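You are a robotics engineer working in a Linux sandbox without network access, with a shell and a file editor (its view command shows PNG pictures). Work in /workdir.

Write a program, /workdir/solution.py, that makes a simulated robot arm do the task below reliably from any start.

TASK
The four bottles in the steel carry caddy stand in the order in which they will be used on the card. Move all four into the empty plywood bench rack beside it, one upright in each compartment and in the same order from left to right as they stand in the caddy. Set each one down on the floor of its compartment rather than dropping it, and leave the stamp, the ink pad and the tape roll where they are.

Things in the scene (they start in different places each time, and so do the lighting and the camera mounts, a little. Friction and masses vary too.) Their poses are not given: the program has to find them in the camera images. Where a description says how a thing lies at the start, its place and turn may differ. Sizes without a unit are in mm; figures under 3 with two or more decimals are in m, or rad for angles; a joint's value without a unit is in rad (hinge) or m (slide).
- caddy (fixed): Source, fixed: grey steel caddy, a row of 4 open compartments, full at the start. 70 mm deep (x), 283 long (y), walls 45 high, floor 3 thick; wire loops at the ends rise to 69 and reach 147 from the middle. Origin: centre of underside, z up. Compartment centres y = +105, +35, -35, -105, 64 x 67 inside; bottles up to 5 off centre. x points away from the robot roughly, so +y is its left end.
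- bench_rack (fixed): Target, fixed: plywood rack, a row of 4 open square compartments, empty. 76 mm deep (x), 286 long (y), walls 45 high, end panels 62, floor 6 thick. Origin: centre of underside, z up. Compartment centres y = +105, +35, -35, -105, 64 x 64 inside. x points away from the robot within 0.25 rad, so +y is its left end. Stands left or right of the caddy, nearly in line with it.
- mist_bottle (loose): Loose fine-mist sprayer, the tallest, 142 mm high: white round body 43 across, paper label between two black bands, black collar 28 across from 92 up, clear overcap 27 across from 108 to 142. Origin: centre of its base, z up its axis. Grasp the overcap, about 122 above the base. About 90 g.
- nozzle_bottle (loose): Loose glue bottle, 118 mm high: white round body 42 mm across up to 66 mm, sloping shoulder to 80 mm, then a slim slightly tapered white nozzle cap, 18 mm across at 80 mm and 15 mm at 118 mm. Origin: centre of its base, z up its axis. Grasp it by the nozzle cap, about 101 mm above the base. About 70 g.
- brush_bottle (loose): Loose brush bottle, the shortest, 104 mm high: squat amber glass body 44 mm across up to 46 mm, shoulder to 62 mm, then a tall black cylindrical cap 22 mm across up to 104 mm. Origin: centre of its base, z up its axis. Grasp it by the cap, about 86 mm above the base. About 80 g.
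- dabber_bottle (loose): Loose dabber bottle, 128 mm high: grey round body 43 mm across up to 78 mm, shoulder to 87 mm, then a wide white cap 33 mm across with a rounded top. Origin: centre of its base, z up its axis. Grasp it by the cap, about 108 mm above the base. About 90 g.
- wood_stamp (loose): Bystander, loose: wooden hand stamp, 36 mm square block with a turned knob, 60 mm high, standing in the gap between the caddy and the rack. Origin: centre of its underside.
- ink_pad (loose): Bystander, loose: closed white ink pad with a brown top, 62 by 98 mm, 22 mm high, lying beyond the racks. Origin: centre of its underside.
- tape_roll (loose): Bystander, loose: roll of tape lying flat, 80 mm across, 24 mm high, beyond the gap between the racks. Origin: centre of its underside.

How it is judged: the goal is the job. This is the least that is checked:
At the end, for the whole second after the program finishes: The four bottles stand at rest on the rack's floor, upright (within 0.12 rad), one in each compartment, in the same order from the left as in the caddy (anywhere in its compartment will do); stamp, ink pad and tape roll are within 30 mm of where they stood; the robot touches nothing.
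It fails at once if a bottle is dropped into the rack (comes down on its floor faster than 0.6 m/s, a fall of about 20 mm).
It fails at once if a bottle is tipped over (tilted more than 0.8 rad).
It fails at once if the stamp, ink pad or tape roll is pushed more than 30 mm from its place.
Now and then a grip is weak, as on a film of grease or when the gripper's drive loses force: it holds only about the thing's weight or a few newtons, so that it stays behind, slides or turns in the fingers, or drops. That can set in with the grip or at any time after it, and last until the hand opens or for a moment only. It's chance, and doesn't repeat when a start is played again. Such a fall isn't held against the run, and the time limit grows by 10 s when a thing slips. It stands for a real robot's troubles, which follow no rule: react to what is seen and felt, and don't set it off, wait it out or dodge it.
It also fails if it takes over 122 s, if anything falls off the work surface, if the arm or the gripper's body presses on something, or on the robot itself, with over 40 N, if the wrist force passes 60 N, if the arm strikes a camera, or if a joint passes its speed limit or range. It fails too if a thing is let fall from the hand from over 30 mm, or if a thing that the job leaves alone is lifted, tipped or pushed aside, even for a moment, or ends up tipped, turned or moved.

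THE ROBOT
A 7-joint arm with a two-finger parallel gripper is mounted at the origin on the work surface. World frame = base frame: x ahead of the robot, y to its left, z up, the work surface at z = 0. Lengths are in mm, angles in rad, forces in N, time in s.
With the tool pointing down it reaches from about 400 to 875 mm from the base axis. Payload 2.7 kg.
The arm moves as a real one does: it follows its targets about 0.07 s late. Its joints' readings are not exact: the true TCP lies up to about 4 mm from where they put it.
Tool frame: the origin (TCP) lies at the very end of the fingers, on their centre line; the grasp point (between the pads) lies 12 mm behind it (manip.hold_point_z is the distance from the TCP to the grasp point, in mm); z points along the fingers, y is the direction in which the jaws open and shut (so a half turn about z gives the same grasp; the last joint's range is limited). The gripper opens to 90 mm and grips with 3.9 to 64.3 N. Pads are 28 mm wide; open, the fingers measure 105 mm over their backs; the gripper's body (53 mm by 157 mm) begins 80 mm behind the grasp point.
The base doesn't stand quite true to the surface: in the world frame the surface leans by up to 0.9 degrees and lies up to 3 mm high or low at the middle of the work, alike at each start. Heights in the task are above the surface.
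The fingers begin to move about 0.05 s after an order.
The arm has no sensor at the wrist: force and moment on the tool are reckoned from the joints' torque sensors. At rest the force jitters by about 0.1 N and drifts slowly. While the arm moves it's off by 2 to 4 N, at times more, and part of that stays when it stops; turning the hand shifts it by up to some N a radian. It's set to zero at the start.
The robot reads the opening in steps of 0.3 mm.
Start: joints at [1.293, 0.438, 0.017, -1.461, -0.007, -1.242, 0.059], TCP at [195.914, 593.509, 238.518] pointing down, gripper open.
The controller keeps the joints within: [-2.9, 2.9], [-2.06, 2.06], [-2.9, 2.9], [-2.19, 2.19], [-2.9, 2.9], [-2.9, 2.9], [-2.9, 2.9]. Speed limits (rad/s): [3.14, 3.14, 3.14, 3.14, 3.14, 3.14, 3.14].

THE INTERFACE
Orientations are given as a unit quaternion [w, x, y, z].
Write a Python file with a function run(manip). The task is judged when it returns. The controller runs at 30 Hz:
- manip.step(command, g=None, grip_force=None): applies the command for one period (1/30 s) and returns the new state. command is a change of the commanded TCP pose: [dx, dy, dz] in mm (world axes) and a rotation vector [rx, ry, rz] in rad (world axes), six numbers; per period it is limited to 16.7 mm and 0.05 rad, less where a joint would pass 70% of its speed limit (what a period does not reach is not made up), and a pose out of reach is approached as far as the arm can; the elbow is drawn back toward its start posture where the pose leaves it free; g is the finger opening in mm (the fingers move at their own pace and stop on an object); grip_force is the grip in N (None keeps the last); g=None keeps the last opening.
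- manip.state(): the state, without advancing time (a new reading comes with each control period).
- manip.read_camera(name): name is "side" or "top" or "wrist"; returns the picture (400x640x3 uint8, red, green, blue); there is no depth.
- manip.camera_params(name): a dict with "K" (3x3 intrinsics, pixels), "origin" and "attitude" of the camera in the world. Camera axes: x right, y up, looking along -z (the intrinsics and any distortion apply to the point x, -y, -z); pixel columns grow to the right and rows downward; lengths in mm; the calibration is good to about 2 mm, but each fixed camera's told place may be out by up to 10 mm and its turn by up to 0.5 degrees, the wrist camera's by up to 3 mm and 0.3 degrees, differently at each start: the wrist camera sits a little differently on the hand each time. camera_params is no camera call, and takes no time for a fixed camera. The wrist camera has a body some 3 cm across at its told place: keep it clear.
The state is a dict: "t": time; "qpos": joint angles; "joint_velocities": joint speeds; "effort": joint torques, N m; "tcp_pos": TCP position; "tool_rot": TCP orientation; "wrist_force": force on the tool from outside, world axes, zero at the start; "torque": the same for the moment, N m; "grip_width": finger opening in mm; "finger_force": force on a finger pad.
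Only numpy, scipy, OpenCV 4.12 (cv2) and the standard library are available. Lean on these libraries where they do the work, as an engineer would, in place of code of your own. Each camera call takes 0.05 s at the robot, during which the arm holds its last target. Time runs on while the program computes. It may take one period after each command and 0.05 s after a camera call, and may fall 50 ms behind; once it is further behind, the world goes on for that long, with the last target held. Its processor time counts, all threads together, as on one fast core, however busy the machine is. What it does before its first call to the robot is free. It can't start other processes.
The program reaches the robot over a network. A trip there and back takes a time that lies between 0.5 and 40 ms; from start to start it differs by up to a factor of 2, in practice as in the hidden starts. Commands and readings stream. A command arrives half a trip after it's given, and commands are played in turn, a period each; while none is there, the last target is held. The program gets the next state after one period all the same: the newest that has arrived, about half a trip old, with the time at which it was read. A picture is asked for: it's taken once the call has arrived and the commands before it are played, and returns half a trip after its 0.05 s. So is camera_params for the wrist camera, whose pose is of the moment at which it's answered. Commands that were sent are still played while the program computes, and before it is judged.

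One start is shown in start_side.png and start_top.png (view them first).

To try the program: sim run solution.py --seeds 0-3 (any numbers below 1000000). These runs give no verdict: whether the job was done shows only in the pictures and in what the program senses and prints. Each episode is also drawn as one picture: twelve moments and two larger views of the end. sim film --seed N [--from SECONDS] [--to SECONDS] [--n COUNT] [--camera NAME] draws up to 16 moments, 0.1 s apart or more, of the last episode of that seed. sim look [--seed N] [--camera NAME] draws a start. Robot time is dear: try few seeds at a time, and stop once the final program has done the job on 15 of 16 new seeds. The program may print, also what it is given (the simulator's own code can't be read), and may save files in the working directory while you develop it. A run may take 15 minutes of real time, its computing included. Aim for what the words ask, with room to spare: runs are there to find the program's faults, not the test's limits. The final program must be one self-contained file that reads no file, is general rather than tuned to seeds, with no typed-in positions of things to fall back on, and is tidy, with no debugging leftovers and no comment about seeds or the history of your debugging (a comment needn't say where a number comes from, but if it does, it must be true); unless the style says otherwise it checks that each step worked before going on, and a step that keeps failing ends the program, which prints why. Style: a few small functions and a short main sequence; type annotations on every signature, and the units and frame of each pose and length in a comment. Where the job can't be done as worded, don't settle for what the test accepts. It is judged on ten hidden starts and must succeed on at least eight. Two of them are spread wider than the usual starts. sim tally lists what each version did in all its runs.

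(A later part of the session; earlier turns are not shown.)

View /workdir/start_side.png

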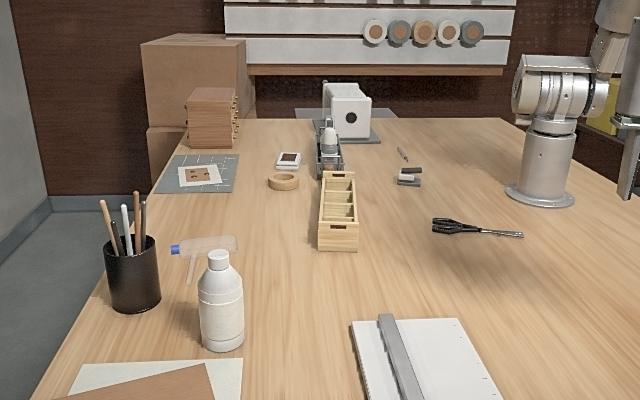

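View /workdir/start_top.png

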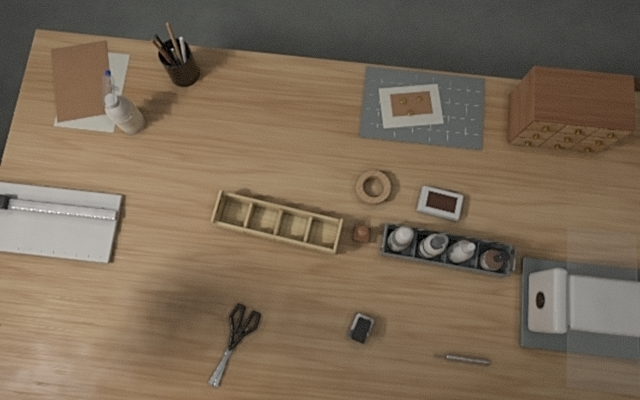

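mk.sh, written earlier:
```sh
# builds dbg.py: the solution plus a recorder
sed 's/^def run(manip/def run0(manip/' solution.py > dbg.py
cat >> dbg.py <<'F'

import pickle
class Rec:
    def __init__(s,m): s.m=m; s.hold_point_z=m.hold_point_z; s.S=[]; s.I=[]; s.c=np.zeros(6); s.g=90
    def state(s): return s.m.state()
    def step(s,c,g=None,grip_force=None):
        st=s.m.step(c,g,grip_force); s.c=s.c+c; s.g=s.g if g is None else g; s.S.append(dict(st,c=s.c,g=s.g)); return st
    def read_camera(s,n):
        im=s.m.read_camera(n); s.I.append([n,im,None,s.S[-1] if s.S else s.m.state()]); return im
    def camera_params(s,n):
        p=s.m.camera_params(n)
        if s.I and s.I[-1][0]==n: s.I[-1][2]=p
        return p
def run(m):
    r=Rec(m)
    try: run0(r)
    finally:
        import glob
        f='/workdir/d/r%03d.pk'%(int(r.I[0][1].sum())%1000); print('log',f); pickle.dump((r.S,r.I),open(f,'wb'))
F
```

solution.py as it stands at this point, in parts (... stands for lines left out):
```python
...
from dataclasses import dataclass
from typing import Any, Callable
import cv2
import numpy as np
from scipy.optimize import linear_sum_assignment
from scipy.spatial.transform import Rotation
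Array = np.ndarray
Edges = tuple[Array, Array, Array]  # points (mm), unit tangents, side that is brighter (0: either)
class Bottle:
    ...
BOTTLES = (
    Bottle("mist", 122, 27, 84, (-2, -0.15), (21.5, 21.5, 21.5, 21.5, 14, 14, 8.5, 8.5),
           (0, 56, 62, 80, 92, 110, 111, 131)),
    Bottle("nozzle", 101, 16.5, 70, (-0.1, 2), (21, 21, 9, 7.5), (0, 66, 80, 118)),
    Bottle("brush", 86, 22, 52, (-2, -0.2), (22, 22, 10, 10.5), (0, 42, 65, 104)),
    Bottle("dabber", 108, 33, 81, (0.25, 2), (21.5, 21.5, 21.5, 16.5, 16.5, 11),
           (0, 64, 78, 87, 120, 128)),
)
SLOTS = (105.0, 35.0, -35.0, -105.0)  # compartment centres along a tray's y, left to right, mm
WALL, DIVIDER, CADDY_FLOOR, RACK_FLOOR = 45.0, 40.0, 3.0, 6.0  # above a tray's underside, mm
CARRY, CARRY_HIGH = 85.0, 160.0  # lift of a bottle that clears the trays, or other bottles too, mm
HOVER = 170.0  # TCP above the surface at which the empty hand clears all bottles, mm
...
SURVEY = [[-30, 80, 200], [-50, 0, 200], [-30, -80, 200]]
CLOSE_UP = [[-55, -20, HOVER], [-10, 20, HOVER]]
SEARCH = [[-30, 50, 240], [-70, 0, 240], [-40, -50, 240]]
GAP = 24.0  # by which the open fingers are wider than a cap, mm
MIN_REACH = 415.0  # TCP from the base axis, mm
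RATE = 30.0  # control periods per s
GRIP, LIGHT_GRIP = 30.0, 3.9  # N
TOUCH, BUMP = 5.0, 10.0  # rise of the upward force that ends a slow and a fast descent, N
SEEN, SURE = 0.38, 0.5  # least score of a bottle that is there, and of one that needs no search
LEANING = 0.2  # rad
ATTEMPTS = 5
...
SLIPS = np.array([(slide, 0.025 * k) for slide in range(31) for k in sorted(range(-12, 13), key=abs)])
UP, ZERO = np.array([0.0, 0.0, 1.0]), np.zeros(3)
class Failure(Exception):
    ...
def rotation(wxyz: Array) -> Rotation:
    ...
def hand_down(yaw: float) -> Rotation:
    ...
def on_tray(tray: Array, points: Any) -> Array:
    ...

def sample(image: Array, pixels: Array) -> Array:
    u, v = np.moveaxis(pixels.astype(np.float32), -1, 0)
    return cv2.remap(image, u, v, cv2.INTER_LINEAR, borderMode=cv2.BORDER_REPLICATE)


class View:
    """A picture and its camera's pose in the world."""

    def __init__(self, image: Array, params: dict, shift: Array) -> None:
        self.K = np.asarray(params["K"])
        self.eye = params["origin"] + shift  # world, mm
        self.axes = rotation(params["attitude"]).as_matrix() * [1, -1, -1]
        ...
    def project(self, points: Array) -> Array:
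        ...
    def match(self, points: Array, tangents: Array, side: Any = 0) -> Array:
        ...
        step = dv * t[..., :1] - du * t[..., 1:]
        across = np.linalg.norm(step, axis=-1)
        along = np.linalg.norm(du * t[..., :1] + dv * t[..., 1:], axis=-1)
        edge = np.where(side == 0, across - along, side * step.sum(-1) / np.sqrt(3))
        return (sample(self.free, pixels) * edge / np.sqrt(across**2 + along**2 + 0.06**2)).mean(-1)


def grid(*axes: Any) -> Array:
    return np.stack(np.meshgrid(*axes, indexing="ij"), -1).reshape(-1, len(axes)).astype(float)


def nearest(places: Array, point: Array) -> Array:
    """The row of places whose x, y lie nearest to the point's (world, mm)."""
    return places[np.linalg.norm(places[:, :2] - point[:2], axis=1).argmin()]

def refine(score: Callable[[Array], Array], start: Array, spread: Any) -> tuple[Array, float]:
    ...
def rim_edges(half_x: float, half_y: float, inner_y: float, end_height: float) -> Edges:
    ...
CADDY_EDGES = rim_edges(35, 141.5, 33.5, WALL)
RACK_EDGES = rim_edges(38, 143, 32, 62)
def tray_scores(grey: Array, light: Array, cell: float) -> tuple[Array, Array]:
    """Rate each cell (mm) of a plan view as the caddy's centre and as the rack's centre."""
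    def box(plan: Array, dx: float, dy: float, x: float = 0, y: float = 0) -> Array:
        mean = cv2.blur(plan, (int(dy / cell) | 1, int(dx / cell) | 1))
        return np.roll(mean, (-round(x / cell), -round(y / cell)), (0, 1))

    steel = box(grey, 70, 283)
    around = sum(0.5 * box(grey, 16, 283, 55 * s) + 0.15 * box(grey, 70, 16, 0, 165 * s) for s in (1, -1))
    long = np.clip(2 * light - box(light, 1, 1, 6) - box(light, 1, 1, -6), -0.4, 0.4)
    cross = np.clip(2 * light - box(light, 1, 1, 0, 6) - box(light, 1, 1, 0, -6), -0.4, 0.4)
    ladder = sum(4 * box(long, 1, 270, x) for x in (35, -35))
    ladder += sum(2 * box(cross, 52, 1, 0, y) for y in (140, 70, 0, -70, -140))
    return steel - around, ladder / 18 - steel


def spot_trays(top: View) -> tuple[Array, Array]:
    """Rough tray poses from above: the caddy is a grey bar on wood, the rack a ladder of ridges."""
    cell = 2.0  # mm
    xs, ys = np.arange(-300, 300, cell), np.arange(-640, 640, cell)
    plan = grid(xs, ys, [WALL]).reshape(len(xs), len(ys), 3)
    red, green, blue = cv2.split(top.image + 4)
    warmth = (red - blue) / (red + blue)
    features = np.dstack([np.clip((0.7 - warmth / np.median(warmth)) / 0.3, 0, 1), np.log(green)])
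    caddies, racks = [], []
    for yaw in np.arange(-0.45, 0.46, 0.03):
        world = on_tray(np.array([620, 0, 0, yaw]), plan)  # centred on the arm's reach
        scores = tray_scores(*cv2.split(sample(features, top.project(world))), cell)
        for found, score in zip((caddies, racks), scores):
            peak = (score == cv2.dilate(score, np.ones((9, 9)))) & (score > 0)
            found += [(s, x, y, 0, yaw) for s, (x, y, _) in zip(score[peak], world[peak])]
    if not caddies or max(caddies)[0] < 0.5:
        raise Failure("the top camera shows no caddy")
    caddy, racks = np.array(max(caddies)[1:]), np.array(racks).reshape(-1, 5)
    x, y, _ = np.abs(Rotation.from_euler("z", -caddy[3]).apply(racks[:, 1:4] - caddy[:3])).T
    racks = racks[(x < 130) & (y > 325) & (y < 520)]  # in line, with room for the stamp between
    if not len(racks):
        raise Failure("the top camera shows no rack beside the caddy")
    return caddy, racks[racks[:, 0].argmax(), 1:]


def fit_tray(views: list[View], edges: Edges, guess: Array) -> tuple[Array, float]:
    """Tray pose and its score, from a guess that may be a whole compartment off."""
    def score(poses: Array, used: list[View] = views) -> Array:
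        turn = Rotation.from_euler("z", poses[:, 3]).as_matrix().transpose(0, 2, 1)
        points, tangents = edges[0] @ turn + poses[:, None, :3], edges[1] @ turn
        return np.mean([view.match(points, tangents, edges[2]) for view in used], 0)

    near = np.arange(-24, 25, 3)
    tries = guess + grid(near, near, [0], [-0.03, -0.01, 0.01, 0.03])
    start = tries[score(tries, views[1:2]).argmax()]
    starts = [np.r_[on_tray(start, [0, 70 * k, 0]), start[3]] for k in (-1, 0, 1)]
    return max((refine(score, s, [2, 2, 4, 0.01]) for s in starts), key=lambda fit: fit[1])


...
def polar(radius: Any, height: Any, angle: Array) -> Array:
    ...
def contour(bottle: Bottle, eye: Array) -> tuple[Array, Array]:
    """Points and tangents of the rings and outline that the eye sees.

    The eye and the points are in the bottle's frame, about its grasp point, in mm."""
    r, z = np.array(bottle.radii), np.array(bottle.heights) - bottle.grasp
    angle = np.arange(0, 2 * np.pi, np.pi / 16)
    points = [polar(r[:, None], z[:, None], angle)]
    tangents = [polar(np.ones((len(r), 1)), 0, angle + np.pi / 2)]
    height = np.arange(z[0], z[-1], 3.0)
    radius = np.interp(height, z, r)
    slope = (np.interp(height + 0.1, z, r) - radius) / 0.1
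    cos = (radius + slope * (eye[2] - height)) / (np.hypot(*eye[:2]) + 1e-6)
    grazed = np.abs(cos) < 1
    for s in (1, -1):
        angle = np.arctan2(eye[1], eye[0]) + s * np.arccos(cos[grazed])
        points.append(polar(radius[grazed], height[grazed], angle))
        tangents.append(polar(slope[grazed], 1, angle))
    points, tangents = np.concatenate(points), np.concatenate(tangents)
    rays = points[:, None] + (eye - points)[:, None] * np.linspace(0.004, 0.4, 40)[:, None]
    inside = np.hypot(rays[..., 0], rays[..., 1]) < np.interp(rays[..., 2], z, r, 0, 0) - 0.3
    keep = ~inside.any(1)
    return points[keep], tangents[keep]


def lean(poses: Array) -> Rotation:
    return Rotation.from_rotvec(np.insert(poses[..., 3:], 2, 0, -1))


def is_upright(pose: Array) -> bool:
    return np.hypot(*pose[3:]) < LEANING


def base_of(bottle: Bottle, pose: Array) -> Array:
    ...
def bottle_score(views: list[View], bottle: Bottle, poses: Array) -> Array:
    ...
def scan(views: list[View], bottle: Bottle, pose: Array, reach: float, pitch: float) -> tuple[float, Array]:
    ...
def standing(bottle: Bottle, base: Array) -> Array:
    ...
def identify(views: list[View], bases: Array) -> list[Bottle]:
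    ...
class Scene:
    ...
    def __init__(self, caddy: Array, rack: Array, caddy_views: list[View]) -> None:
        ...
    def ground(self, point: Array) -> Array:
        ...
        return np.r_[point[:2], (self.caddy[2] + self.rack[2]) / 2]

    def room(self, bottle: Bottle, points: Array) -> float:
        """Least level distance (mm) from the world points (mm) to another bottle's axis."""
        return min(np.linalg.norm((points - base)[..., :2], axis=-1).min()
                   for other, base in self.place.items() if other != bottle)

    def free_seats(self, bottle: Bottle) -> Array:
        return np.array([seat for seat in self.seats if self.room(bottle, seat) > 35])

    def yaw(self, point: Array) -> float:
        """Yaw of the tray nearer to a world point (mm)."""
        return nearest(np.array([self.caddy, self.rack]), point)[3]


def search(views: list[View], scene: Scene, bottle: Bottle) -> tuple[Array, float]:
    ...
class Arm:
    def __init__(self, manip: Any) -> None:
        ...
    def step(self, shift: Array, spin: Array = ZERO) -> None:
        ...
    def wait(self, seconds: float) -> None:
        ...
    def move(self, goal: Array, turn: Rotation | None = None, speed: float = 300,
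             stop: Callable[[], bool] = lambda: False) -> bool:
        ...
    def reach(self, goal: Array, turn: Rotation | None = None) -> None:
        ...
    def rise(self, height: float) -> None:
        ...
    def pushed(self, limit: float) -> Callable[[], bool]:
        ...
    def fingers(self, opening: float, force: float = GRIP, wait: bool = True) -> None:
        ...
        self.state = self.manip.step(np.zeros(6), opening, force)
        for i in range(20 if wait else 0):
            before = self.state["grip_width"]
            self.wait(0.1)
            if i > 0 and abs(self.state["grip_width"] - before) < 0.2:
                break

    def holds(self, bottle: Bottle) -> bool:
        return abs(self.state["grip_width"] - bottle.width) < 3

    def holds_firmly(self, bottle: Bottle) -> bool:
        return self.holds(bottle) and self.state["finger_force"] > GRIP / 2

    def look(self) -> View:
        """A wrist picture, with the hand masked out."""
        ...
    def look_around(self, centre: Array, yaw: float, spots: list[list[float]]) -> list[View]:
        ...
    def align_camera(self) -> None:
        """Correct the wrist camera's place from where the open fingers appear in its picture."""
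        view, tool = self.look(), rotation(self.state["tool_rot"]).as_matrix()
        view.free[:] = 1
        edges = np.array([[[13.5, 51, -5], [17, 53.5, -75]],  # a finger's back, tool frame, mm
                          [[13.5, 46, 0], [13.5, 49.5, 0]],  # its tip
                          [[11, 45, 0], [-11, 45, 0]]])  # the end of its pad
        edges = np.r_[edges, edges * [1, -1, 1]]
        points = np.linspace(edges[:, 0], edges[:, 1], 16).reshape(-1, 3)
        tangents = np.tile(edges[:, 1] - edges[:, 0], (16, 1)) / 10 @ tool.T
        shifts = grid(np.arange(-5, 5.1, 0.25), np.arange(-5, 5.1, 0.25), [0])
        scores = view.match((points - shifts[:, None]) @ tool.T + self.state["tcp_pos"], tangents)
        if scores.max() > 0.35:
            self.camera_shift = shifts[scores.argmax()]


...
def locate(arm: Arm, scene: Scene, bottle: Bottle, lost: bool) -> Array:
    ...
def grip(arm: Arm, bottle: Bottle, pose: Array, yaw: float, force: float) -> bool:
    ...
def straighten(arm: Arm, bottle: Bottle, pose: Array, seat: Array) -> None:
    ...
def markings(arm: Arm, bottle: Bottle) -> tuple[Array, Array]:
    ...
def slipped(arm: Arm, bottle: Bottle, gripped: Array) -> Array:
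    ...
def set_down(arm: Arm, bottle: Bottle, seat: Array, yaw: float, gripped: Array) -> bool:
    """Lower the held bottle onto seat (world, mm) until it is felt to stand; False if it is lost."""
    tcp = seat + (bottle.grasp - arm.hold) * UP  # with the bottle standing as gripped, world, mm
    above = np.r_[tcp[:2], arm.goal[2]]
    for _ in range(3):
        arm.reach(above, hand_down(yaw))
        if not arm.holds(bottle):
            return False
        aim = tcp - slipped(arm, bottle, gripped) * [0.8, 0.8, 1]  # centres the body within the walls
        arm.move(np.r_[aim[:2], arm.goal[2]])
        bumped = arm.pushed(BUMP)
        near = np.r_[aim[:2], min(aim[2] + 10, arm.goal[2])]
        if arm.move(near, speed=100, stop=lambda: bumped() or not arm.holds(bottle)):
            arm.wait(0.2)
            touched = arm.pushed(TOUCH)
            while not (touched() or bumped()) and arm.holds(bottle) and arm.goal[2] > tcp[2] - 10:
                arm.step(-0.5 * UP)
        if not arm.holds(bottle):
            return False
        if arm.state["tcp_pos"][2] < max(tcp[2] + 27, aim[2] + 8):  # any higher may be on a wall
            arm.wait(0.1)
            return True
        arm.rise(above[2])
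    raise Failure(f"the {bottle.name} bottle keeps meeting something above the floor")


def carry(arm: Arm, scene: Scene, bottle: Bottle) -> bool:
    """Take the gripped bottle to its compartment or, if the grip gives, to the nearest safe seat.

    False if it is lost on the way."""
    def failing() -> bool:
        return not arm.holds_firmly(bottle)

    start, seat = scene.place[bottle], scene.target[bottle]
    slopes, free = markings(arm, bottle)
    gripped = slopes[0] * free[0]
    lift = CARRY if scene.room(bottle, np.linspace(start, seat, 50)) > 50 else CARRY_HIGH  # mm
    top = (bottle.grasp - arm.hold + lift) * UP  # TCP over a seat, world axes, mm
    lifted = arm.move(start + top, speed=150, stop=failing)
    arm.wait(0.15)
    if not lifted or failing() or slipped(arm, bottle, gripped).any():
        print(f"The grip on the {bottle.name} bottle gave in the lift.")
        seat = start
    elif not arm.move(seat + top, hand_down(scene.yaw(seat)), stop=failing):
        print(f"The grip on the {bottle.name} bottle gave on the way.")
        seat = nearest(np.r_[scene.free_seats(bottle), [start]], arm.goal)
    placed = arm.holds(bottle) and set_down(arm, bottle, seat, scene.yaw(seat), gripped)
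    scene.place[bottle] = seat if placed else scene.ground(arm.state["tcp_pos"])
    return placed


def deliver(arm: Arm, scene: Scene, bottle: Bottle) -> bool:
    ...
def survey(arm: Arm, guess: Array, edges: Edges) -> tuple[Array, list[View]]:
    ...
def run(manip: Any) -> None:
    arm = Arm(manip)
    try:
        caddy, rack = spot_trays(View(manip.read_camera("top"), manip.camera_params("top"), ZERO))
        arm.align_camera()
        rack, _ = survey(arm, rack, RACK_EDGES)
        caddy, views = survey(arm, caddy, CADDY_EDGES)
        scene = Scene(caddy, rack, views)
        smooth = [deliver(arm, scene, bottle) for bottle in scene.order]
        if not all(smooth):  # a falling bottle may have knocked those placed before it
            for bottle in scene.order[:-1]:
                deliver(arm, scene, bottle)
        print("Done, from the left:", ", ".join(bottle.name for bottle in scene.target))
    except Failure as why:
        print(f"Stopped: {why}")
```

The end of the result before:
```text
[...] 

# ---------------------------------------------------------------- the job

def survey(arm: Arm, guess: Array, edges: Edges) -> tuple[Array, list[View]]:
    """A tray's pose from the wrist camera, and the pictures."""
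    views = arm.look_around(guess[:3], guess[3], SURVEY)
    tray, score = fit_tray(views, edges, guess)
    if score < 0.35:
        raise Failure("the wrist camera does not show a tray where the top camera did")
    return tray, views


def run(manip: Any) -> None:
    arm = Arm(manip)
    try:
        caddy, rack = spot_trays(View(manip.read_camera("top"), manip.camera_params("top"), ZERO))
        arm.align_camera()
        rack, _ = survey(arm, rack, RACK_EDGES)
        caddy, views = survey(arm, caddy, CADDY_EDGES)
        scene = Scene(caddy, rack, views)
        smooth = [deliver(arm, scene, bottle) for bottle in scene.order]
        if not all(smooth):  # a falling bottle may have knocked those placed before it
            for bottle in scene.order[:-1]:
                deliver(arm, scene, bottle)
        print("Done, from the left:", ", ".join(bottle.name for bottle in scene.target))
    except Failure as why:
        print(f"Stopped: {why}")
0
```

```bash
cd /workdir; python3 - <<'E'
s=open('solution.py').read()
def R(a,b):
    global s
    assert a in s,a
    s=s.replace(a,b)
R('''        caddy, rack = spot_trays(View(manip.read_camera("top"), manip.camera_params("top"), ZERO))
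        arm.align_camera()
        rack, _ = survey(arm, rack, RACK_EDGES)
        caddy, views = survey(arm, caddy, CADDY_EDGES)
        scene = Scene(caddy, rack, views)
''','''        arm.align_camera()
        scene = explore(arm, View(manip.read_camera("top"), manip.camera_params("top"), ZERO))
''')
R('''def run(''','''def explore(arm: Arm, top: View) -> Scene:
    """Find both trays and the bottles' order; the left tray first, as the arm starts on that side."""
    caddy, rack = spot_trays(top)  # rough tray poses
    way = 1 if caddy[1] > rack[1] else -1
    found = [survey(arm, *tray) for tray in [(caddy, CADDY_EDGES), (rack, RACK_EDGES)][::way]]
    (caddy, views), (rack, _) = found[::way]
    return Scene(caddy, rack, views)


def run(''')
R("np.linspace(start, seat, 50)) > 50","np.linspace(start, seat, 50)) > 55")
R('''    """A picture and its camera's pose in the world."""''','''    """A picture and its camera's pose in the world: the told one, moved by shift (world axes, mm)."""''')
R('''def lean(poses: Array) -> Rotation:
''','''def lean(poses: Array) -> Rotation:
    """Orientation in the world of one or several bottle poses."""
''')
R('''    def free_seats(self, bottle: Bottle) -> Array:
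''','''    def free_seats(self, bottle: Bottle) -> Array:
        """The seats (world, mm) that no other bottle stands on."""
''')
R('''    def holds(self, bottle: Bottle) -> bool:
''','''    def holds(self, bottle: Bottle) -> bool:
        """Whether the opening is that of the bottle's cap, to 3 mm."""
''')
R('''def grid(*axes: Any) -> Array:
''','''def grid(*axes: Any) -> Array:
    """Every combination of the axes' values, one to a row."""
''')
R("    near = np.arange(-24, 25, 3)\n","    near = np.arange(-24, 25, 3)  # world x and y, mm\n")
R("    def box(plan: Array, dx: float, dy: float, x: float = 0, y: float = 0) -> Array:\n",'    def box(plan: Array, dx: float, dy: float, x: float = 0, y: float = 0) -> Array:\n        """Mean over a dx by dy box that lies at x, y from each cell; tray axes, mm."""\n')
R("np.arange(-5, 5.1, 0.25), [0])\n","np.arange(-5, 5.1, 0.25), [0])  # tool frame, mm\n")
R("    above = np.r_[tcp[:2], arm.goal[2]]\n","    above = np.r_[tcp[:2], arm.goal[2]]  # TCP, world, mm\n")
R("min(aim[2] + 10, arm.goal[2])]\n","min(aim[2] + 10, arm.goal[2])]  # TCP, world, mm\n")
R("    start, seat = scene.place[bottle], scene.target[bottle]\n","    start, seat = scene.place[bottle], scene.target[bottle]  # bases, world, mm\n")
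R("    keep = ~inside.any(1)\n    return points[keep], tangents[keep]","    return points[~inside.any(1)], tangents[~inside.any(1)]")
open('solution.py','w').write(s)
E
sim run solution.py --seeds 100-105
```

```text
seed 100: ran (90.63 s, 2.51 s of it while the program computed)
  peaks (forces smoothed over 0.04 s; joint_speed as a share of its limit): {'wrist_N': 20.59, 'joint_speed': 0.18}
  printed:
    The dabber bottle stands in the rack, 0.7 mm off centre.
    The grip on the brush bottle gave in the lift.
    The brush bottle has slid 5 mm and swung 0.00 rad in the fingers.
    The brush bottle stands in the rack, 0.4 mm off centre.
    The nozzle bottle stands in the rack, 0.3 mm off centre.
    The mist bottle stands in the rack, 0.4 mm off centre.
    The dabber bottle stands in the rack, 0.3 mm off centre.
    The brush bottle stands in the rack, 0.6 mm off centre.
    The nozzle bottle stands in the rack, 0.5 mm off centre.
    Done, from the left: dabber, brush, nozzle, mist
seed 101: ran (75.43 s, 2.12 s of it while the program computed)
  peaks (forces smoothed over 0.04 s; joint_speed as a share of its limit): {'wrist_N': 14.25, 'joint_speed': 0.23}
  printed:
    The brush bottle stands in the rack, 1.2 mm off centre.
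    The dabber bottle stands in the rack, 0.3 mm off centre.
    The nozzle bottle stands in the rack, 0.5 mm off centre.
    The mist bottle stands in the rack, 0.6 mm off centre.
    Done, from the left: brush, dabber, nozzle, mist
seed 102: ran (9.26 s, 1.06 s of it while the program computed)
  peaks (forces smoothed over 0.04 s; joint_speed as a share of its limit): {'wrist_N': 0.95, 'joint_speed': 0.24}
  printed:
    Stopped: the wrist camera does not show a tray where the top camera did
seed 103: ran (73.63 s, 2.22 s of it while the program computed)
  peaks (forces smoothed over 0.04 s; joint_speed as a share of its limit): {'wrist_N': 13.39, 'joint_speed': 0.2}
  printed:
    The dabber bottle stands in the rack, 0.6 mm off centre.
    The nozzle bottle stands in the rack, 0.8 mm off centre.
    The mist bottle stands in the rack, 0.6 mm off centre.
    The brush bottle stands in the rack, 0.4 mm off centre.
    Done, from the left: brush, mist, nozzle, dabber
seed 104: ran (13.41 s, 1.24 s of it while the program computed)
  peaks (forces smoothed over 0.04 s; joint_speed as a share of its limit): {'wrist_N': 1.05, 'joint_speed': 0.25}
  printed:
    Stopped: the wrist camera does not show a tray where the top camera did
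seed 105: ran (98.63 s, 2.67 s of it while the program computed)
  peaks (forces smoothed over 0.04 s; joint_speed as a share of its limit): {'wrist_N': 17.71, 'joint_speed': 0.25}
  printed:
    The grip on the dabber bottle gave on the way.
    The dabber bottle stands in the rack, 0.9 mm off centre.
    The grip on the nozzle bottle gave in the lift.
    The nozzle bottle stands in the rack, 0.9 mm off centre.
    The brush bottle stands in the rack, 1.3 mm off centre.
    The mist bottle stands in the rack, 1.3 mm off centre.
    The dabber bottle stands in the rack, 1.2 mm off centre.
    The nozzle bottle stands in the rack, 1.2 mm off centre.
    The brush bottle stands in the rack, 1.1 mm off centre.
    Done, from the left: mist, brush, nozzle, dabber
seed 100 drawn, picture: /workdir/pics/film_25_100.png
seed 101 drawn, picture: /workdir/pics/film_25_101.png
seed 102 drawn, picture: /workdir/pics/film_25_102.png
seed 103 drawn, picture: /workdir/pics/film_25_103.png
seed 104 drawn, picture: /workdir/pics/film_25_104.png
seed 105 drawn, picture: /workdir/pics/film_25_105.png
6 run
```

```bash
cd /workdir; sh mk.sh; sim run dbg.py --seeds 102,104 | tee o.txt; cat > t5.py <<'E'
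from solution import *
import pickle,re
np.set_printoptions(suppress=True,precision=2)
out=[]
for f in re.findall(r'log (\S+)',open('o.txt').read()):
    S,I=pickle.load(open(f,'rb')); t=[i for i in I if i[0]=='top'][0]; v=View(t[1],t[2],ZERO); r=spot_trays(v); print(r); im=t[1][...,::-1].copy()
    for q,e in zip(r,(CADDY_EDGES,RACK_EDGES)):
        for u in v.project(on_tray(q,e[0])): im[int(u[1]+.5),int(u[0]+.5)]=(0,255,0)
    out.append(np.hstack([im,t[1][...,::-1],I[-2][1][...,::-1]]))
cv2.imwrite('m.png',np.vstack(out))
E
python3 t5.py
```

View /workdir/m.png

```text
seed 102: ran (9.13 s, 0.93 s of it while the program computed)
  peaks (forces smoothed over 0.04 s; joint_speed as a share of its limit): {'wrist_N': 0.95, 'joint_speed': 0.25}
  printed:
    Stopped: the wrist camera does not show a tray where the top camera did
    log /workdir/d/r018.pk
seed 104: ran (13.41 s, 1.24 s of it while the program computed)
  peaks (forces smoothed over 0.04 s; joint_speed as a share of its limit): {'wrist_N': 1.05, 'joint_speed': 0.25}
  printed:
    Stopped: the wrist camera does not show a tray where the top camera did
    log /workdir/d/r679.pk
seed 102 drawn, picture: /workdir/pics/film_27_102.png
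seed 104 drawn, picture: /workdir/pics/film_27_104.png
2 run
(array([ 479.67, -647.59,    0.  ,    0.18]), array([ 342.6 , -281.87,    0.  ,   -0.06]))
Traceback (most recent call last):
  File "/workdir/t5.py", line 8, in <module>
    for u in v.project(on_tray(q,e[0])): im[int(u[1]+.5),int(u[0]+.5)]=(0,255,0)
                                         ~~^^^^^^^^^^^^^^^^^^^^^^^^^^^
IndexError: index 640 is out of bounds for axis 1 with size 640
```

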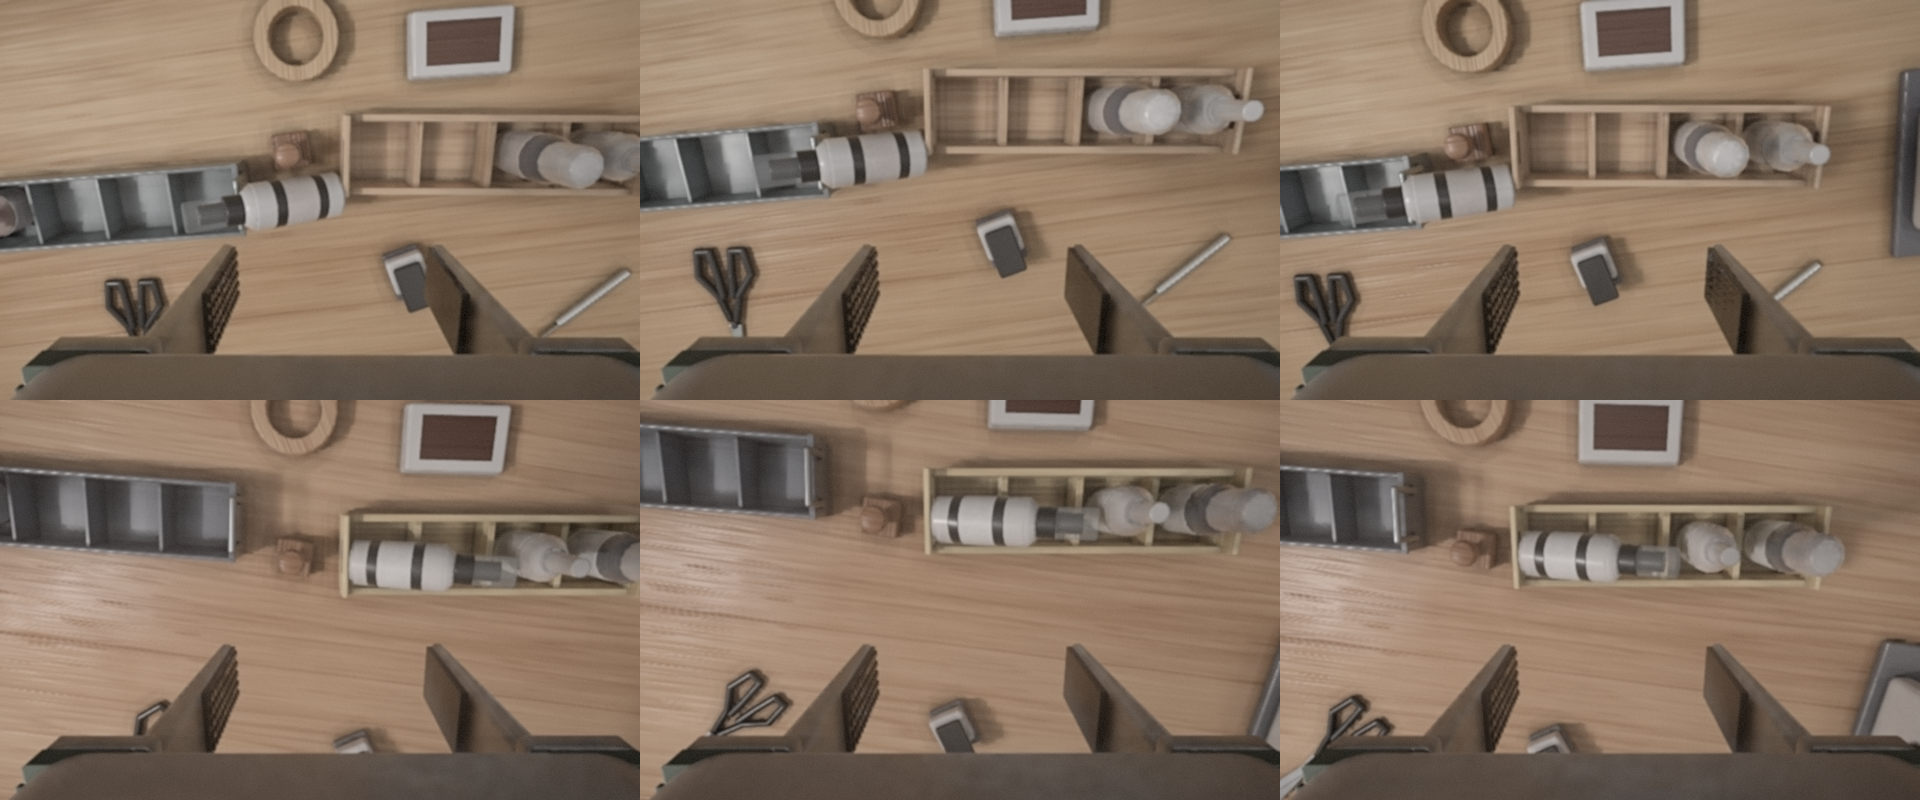

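```bash
cd /workdir; sed -i 's/im\[int(u\[1\]+.5),int(u\[0\]+.5)\]=(0,255,0)/cv2.circle(im,tuple((u+.5).astype(int)),0,(0,255,0))/' t5.py; python3 t5.py
```

View /workdir/m.png

```text
(array([ 479.67, -647.59,    0.  ,    0.18]), array([ 342.6 , -281.87,    0.  ,   -0.06]))
(array([ 456.35, -643.68,    0.  ,    0.15]), array([ 509.87, -218.99,    0.  ,   -0.09]))
```

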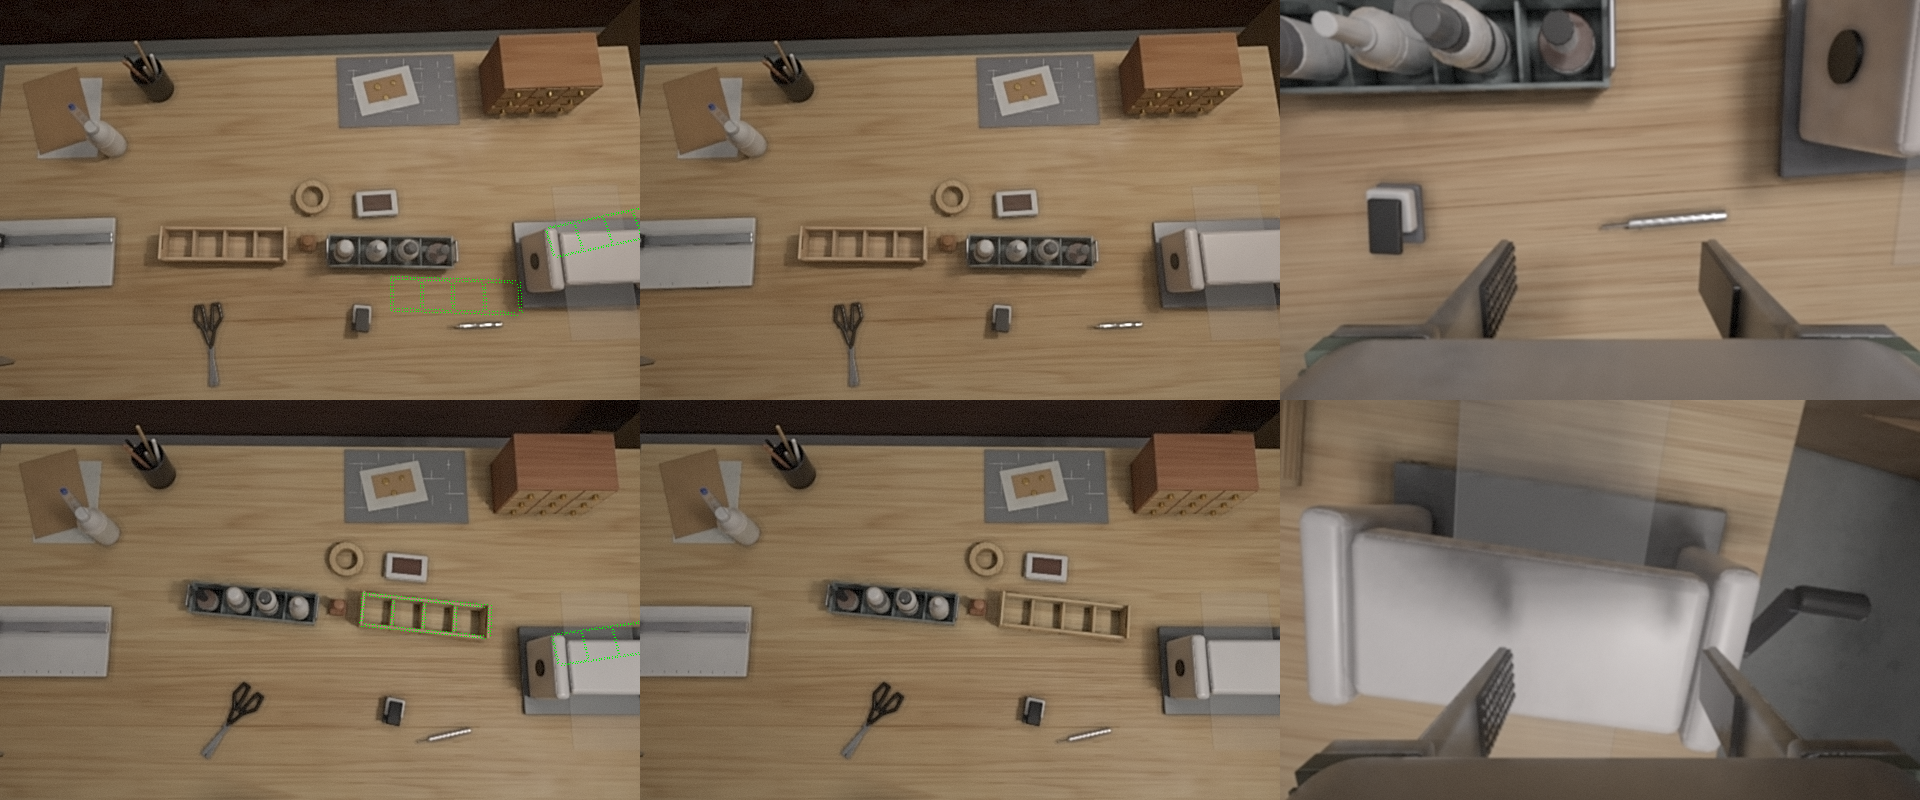

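```bash
cd /workdir; python3 - <<'E'
s=open('solution.py').read()
def R(a,b):
    global s
    assert a in s,a
    s=s.replace(a,b)
R("    around = sum(0.5 * box(grey, 16, 283, 55 * s) + 0.15 * box(grey, 70, 16, 0, 165 * s) for s in (1, -1))\n",
"    around = np.maximum(box(grey, 16, 283, 55), box(grey, 16, 283, -55))\n    around += 0.15 * (box(grey, 70, 16, 0, 165) + box(grey, 70, 16, 0, -165))\n")
R("np.arange(-300, 300, cell), np.arange(-640, 640, cell)","np.arange(-340, 340, cell), np.arange(-680, 680, cell)")
R("    red, green, blue =","    inner = (np.abs(plan[..., 0]) < 275) & (np.abs(plan[..., 1]) < 500)  # a tray here is wholly in the plan\n    red, green, blue =")
R("& (score > 0)\n","& (score > 0) & inner\n")
open('solution.py','w').write(s)
E
mkdir -p L; for s in $(seq 200 247); do f=$(sim look --seed $s --camera top | awk '{print $2}'); mv $f L/$s.png; done
cat > t6.py <<'E'
import pickle,glob,sys
src=open('solution.py').read().replace("    return caddy, racks[racks[:, 0].argmax(), 1:]","""    c=np.array(caddies); b=racks[racks[:,0].argmax()]
    o=lambda a,p,d:a[np.hypot(a[:,1]-p[0],a[:,2]-p[1])>d,0].max(initial=0)
    return caddy,b[1:],np.array([c[:,0].max(),o(c,caddy,100),b[0],o(racks,b[1:],25),o(racks,b[1:],90)])""")
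exec(src); np.set_printoptions(suppress=True,precision=2,linewidth=150)
J=[]
for f in sorted(glob.glob('d/r*.pk')):
    t=[i for i in pickle.load(open(f,'rb'))[1] if i[0]=='top'][0]; J.append((f,t[1],t[2]))
P=[j[2] for j in J]; print(np.array([p['origin'] for p in P]).std(0))
p=dict(K=P[0]['K'],origin=np.mean([p['origin'] for p in P],0),attitude=np.roll(Rotation.concatenate([rotation(p['attitude']) for p in P]).mean().as_quat(),1))
J+=[(f,cv2.imread(f)[...,::-1].copy(),p) for f in sorted(glob.glob('L/*'))]
out=[]
for f,im,p in J:
    v=View(im,p,ZERO); c,r,m=spot_trays(v); print(f,c[[0,1,3]],r[[0,1,3]],m)
    im=im[...,::-1].copy()
    for q in (c,r): cv2.polylines(im,[v.project(on_tray(q,[[35,140,45],[35,-140,45],[-35,-140,45],[-35,140,45.]])).round().astype(np.int32)],True,(0,255,0))
    y=int(v.project((c[:3]+r[:3])/2)[1]); out.append(im[y-55:y+55,100:560])
out=out[-48:]
cv2.imwrite('m.png',np.vstack([np.hstack(out[i:i+4]) for i in range(0,48,4)]))
E
python3 t6.py
```

View /workdir/m.png

```text
[14.45  9.83 10.68]
d/r018.pk [ 444.82 -147.76   -0.06] [474.85 230.46  -0.03] [0.89 0.49 0.34 0.26 0.19]
d/r138.pk [585.2  107.09  -0.03] [ 545.43 -274.02   -0.06] [0.83 0.42 0.28 0.23 0.16]
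d/r246.pk [562.46 208.01  -0.09] [ 519.08 -174.76   -0.18] [0.92 0.45 0.34 0.27 0.17]
d/r311.pk [471.44 195.26  -0.06] [ 475.3  -194.56   -0.15] [0.9  0.38 0.31 0.24 0.15]
d/r346.pk [517.96 -94.46  -0.12] [540.8  290.88  -0.18] [0.95 0.44 0.3  0.26 0.16]
d/r382.pk [ 491.77 -219.36   -0.09] [526.54 152.87  -0.03] [0.92 0.43 0.36 0.27 0.18]
d/r676.pk [ 493.96 -109.7    -0.12] [540.09 260.87  -0.15] [0.99 0.39 0.26 0.22 0.15]
d/r679.pk [534.25 162.36  -0.09] [ 509.87 -218.99   -0.09] [0.96 0.38 0.29 0.22 0.09]
d/r825.pk [518.24 274.26  -0.09] [ 497.26 -102.81   -0.15] [0.94 0.36 0.38 0.29 0.21]
d/r841.pk [466.57 247.65  -0.06] [ 470.72 -131.17   -0.15] [0.97 0.34 0.35 0.28 0.2 ]
d/r897.pk [ 449.13 -176.07   -0.06] [462. 212.  -0.] [0.99 0.35 0.32 0.24 0.14]
d/r914.pk [547.76 -69.15   0.12] [497.98 306.27   0.09] [0.95 0.38 0.3  0.21 0.09]
d/r945.pk [567.6  205.23   0.06] [ 581.02 -177.95    0.12] [0.95 0.39 0.32 0.26 0.16]
d/r968.pk [ 511.69 -264.97    0.06] [508.75 117.54   0.06] [0.95 0.35 0.37 0.31 0.18]
L/200.png [ 543.92 -165.74   -0.06] [574.95 212.91  -0.09] [0.97 0.33 0.32 0.24 0.15]
L/201.png [ 501.25 -219.56    0.09] [479.23 157.99   0.09] [0.94 0.45 0.39 0.3  0.21]
L/202.png [393.64 256.75   0.12] [ 447.86 -119.06    0.15] [0.95 0.4  0.33 0.26 0.18]
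L/203.png [ 421.91 -200.15   -0.03] [427.28 193.91  -0.06] [0.97 0.43 0.34 0.27 0.14]
L/204.png [ 480.72 -183.98   -0.06] [473.02 196.    -0.09] [0.94 0.34 0.33 0.24 0.15]
L/205.png [ 485.15 -110.11   -0.06] [500.77 264.17  -0.12] [0.94 0.41 0.31 0.24 0.09]
L/206.png [452.64 157.09  -0.03] [ 418.39 -216.14    0.03] [0.88 0.49 0.29 0.23 0.12]
L/207.png [462.61 177.36   0.03] [ 452. -208.   -0.] [0.99 0.37 0.31 0.26 0.1 ]
L/208.png [492. 180.  -0.] [ 458.43 -212.07    0.06] [0.99 0.42 0.31 0.22 0.07]
L/209.png [ 403.42 -268.65   -0.15] [446.48 123.32  -0.15] [0.95 0.35 0.32 0.29 0.14]
L/210.png [ 523.69 -190.97    0.03] [478.18 191.83   0.03] [0.95 0.43 0.36 0.27 0.14]
L/211.png [492. 120.  -0.] [ 504. -268.   -0.] [0.96 0.48 0.32 0.22 0.05]
L/212.png [467.62 235.29   0.06] [ 516.69 -145.88    0.09] [0.84 0.37 0.36 0.28 0.17]
L/213.png [541.36 225.12  -0.06] [ 525.46 -165.88   -0.12] [0.93 0.43 0.32 0.24 0.13]
L/214.png [464.73 140.61   0.09] [ 500. -240.   -0.] [0.66 0.34 0.34 0.28 0.15]
L/215.png [509.06 185.13   0.18] [ 568.69 -176.03    0.18] [0.95 0.38 0.34 0.27 0.18]
L/216.png [588. 168.  -0.] [ 582. -222.   -0.] [0.94 0.39 0.32 0.26 0.15]
L/217.png [443.1  209.77   0.06] [ 469.59 -180.25    0.09] [0.97 0.46 0.34 0.25 0.15]
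L/218.png [ 577.14 -105.33    0.03] [546.02 268.34  -0.03] [0.97 0.4  0.3  0.25 0.13]
L/219.png [397.21 162.53   0.15] [ 479.62 -222.41    0.12] [0.75 0.33 0.32 0.28 0.14]
L/220.png [498.17 108.19   0.12] [ 553.32 -270.31    0.18] [0.64 0.35 0.27 0.24 0.17]
L/221.png [486.91 273.14   0.09] [ 527.34 -112.83    0.03] [0.81 0.32 0.32 0.25 0.15]
L/222.png [535.26 223.56   0.03] [ 524.82 -149.98    0.06] [0.81 0.35 0.34 0.27 0.18]
L/223.png [530.16 206.79  -0.03] [ 505.01 -164.62   -0.03] [0.95 0.38 0.33 0.26 0.18]
L/224.png [ 525.1  -250.48   -0.09] [581.86 129.2   -0.03] [0.84 0.33 0.35 0.27 0.12]
L/225.png [ 443.71 -106.59   -0.09] [490.45 278.27  -0.06] [0.97 0.4  0.36 0.29 0.13]
L/226.png [ 438.79 -217.17    0.09] [409.11 159.75   0.03] [0.9  0.45 0.36 0.28 0.19]
L/227.png [502.47 217.62  -0.03] [ 471.4  -161.2     0.06] [0.86 0.38 0.34 0.27 0.16]
L/228.png [ 540.84 -283.76   -0.06] [578. 108.  -0.] [0.86 0.42 0.34 0.28 0.19]
L/229.png [536.24 207.52  -0.12] [ 487.26 -165.3    -0.12] [0.82 0.41 0.34 0.27 0.18]
L/230.png [ 534.23 -259.58    0.21] [448.18 118.46   0.27] [0.92 0.4  0.38 0.31 0.16]
L/231.png [473.19 -91.64  -0.03] [489.62 290.9   -0.09] [0.86 0.41 0.3  0.2  0.08]
L/232.png [ 503.99 -263.52   -0.06] [516.67 114.4   -0.06] [0.98 0.38 0.36 0.29 0.21]
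L/233.png [558. 174.  -0.] [ 573.72 -208.71   -0.03] [0.98 0.41 0.33 0.25 0.18]
L/234.png [ 483.19 -114.17   -0.09] [515.86 272.43  -0.12] [0.98 0.44 0.33 0.23 0.08]
L/235.png [473.71 248.15  -0.09] [ 417.86 -122.68   -0.12] [0.8  0.41 0.36 0.28 0.19]
L/236.png [548.4  157.99   0.06] [ 577.41 -224.96    0.06] [0.99 0.39 0.36 0.28 0.14]
L/237.png [579.47 107.76   0.06] [ 578. -274.   -0.] [0.94 0.51 0.37 0.29 0.19]
L/238.png [ 490. -158.   -0.] [514.89 231.26  -0.03] [0.96 0.39 0.35 0.27 0.14]
L/239.png [ 503.57 -212.6    -0.03] [537.14 172.14  -0.09] [0.94 0.42 0.35 0.28 0.18]
L/240.png [510.62 255.2    0.09] [ 541.35 -116.25    0.12] [0.95 0.47 0.33 0.24 0.16]
L/241.png [ 552. -242.   -0.] [534. 146.  -0.] [0.9  0.34 0.33 0.24 0.14]
L/242.png [ 556.2  -161.52   -0.12] [611.53 217.64  -0.09] [0.94 0.39 0.31 0.25 0.16]
L/243.png [520.12 105.45   0.09] [ 564.   -270.65    0.12] [0.97 0.4  0.27 0.26 0.18]
L/244.png [543.48 239.84   0.06] [ 575.94 -134.74   -0.03] [0.93 0.47 0.33 0.25 0.18]
L/245.png [ 532.65 -106.31   -0.12] [570.16 272.51  -0.15] [0.7  0.34 0.31 0.27 0.18]
L/246.png [ 569.32 -111.57    0.03] [575.76 266.62   0.12] [0.99 0.38 0.31 0.26 0.09]
L/247.png [543.05 113.59   0.06] [ 575.19 -263.26    0.12] [0.96 0.49 0.33 0.29 0.19]
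```

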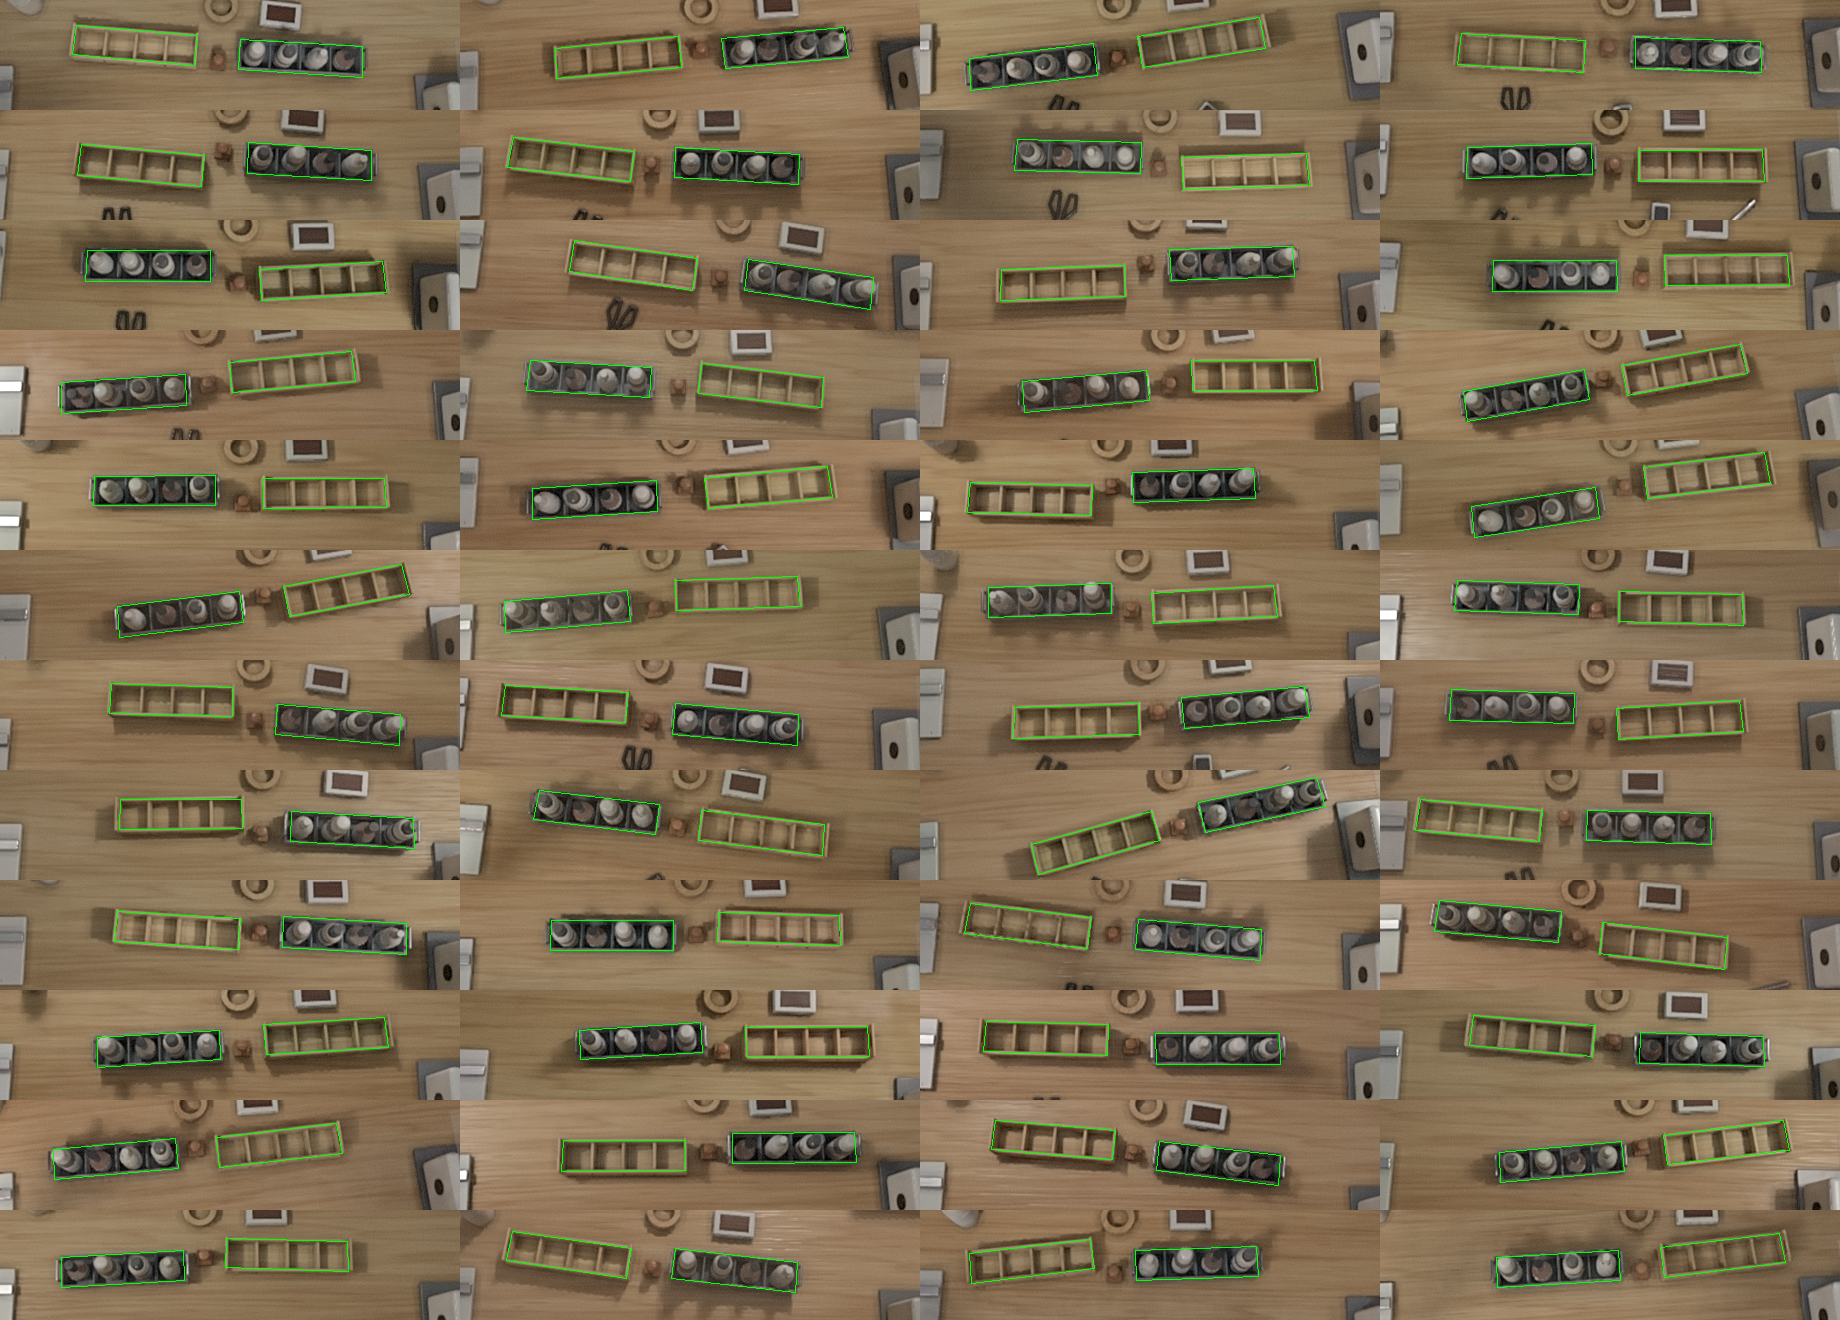

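```bash
cd /workdir; python3 - <<'E'
s=open('solution.py').read()
a='''    warmth = (red - blue) / (red + blue)
    features = np.dstack([np.clip((0.7 - warmth / np.median(warmth)) / 0.3, 0, 1), np.log(green)])
'''
assert a in s
s=s.replace(a,'''    warmth = np.log(red / blue)  # its median is the wood's, whatever the colour of the light
    features = np.dstack([np.clip((np.median(warmth) - warmth - 0.15) / 0.15, 0, 1), np.log(green)])
''').replace("max(caddies)[0] < 0.5","max(caddies)[0] < 0.45")
open('solution.py','w').write(s)
E
python3 t6.py > o.txt; python3 -c "
import numpy as np
m=np.array([[float(x) for x in l.split('[')[3].strip(']\n').split()] for l in open('o.txt') if l.count('[')==3]); print(len(m),m.min(0),m.max(0),(m[:,0]-m[:,1]).min())"; grep -e 214 -e 220 -e 245 o.txt
```

```text
62 [0.56 0.32 0.26 0.2  0.05] [0.99 0.5  0.39 0.31 0.21] 0.24000000000000005
d/r841.pk [466.45 245.65  -0.06] [ 470.72 -131.17   -0.15] [0.91 0.35 0.35 0.28 0.2 ]
L/214.png [464.73 140.61   0.09] [ 500. -240.   -0.] [0.63 0.33 0.34 0.28 0.15]
L/220.png [498.17 108.19   0.12] [ 553.32 -270.31    0.18] [0.56 0.32 0.27 0.24 0.17]
L/245.png [ 532.88 -104.32   -0.12] [570.16 272.51  -0.15] [0.63 0.33 0.31 0.27 0.18]
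```

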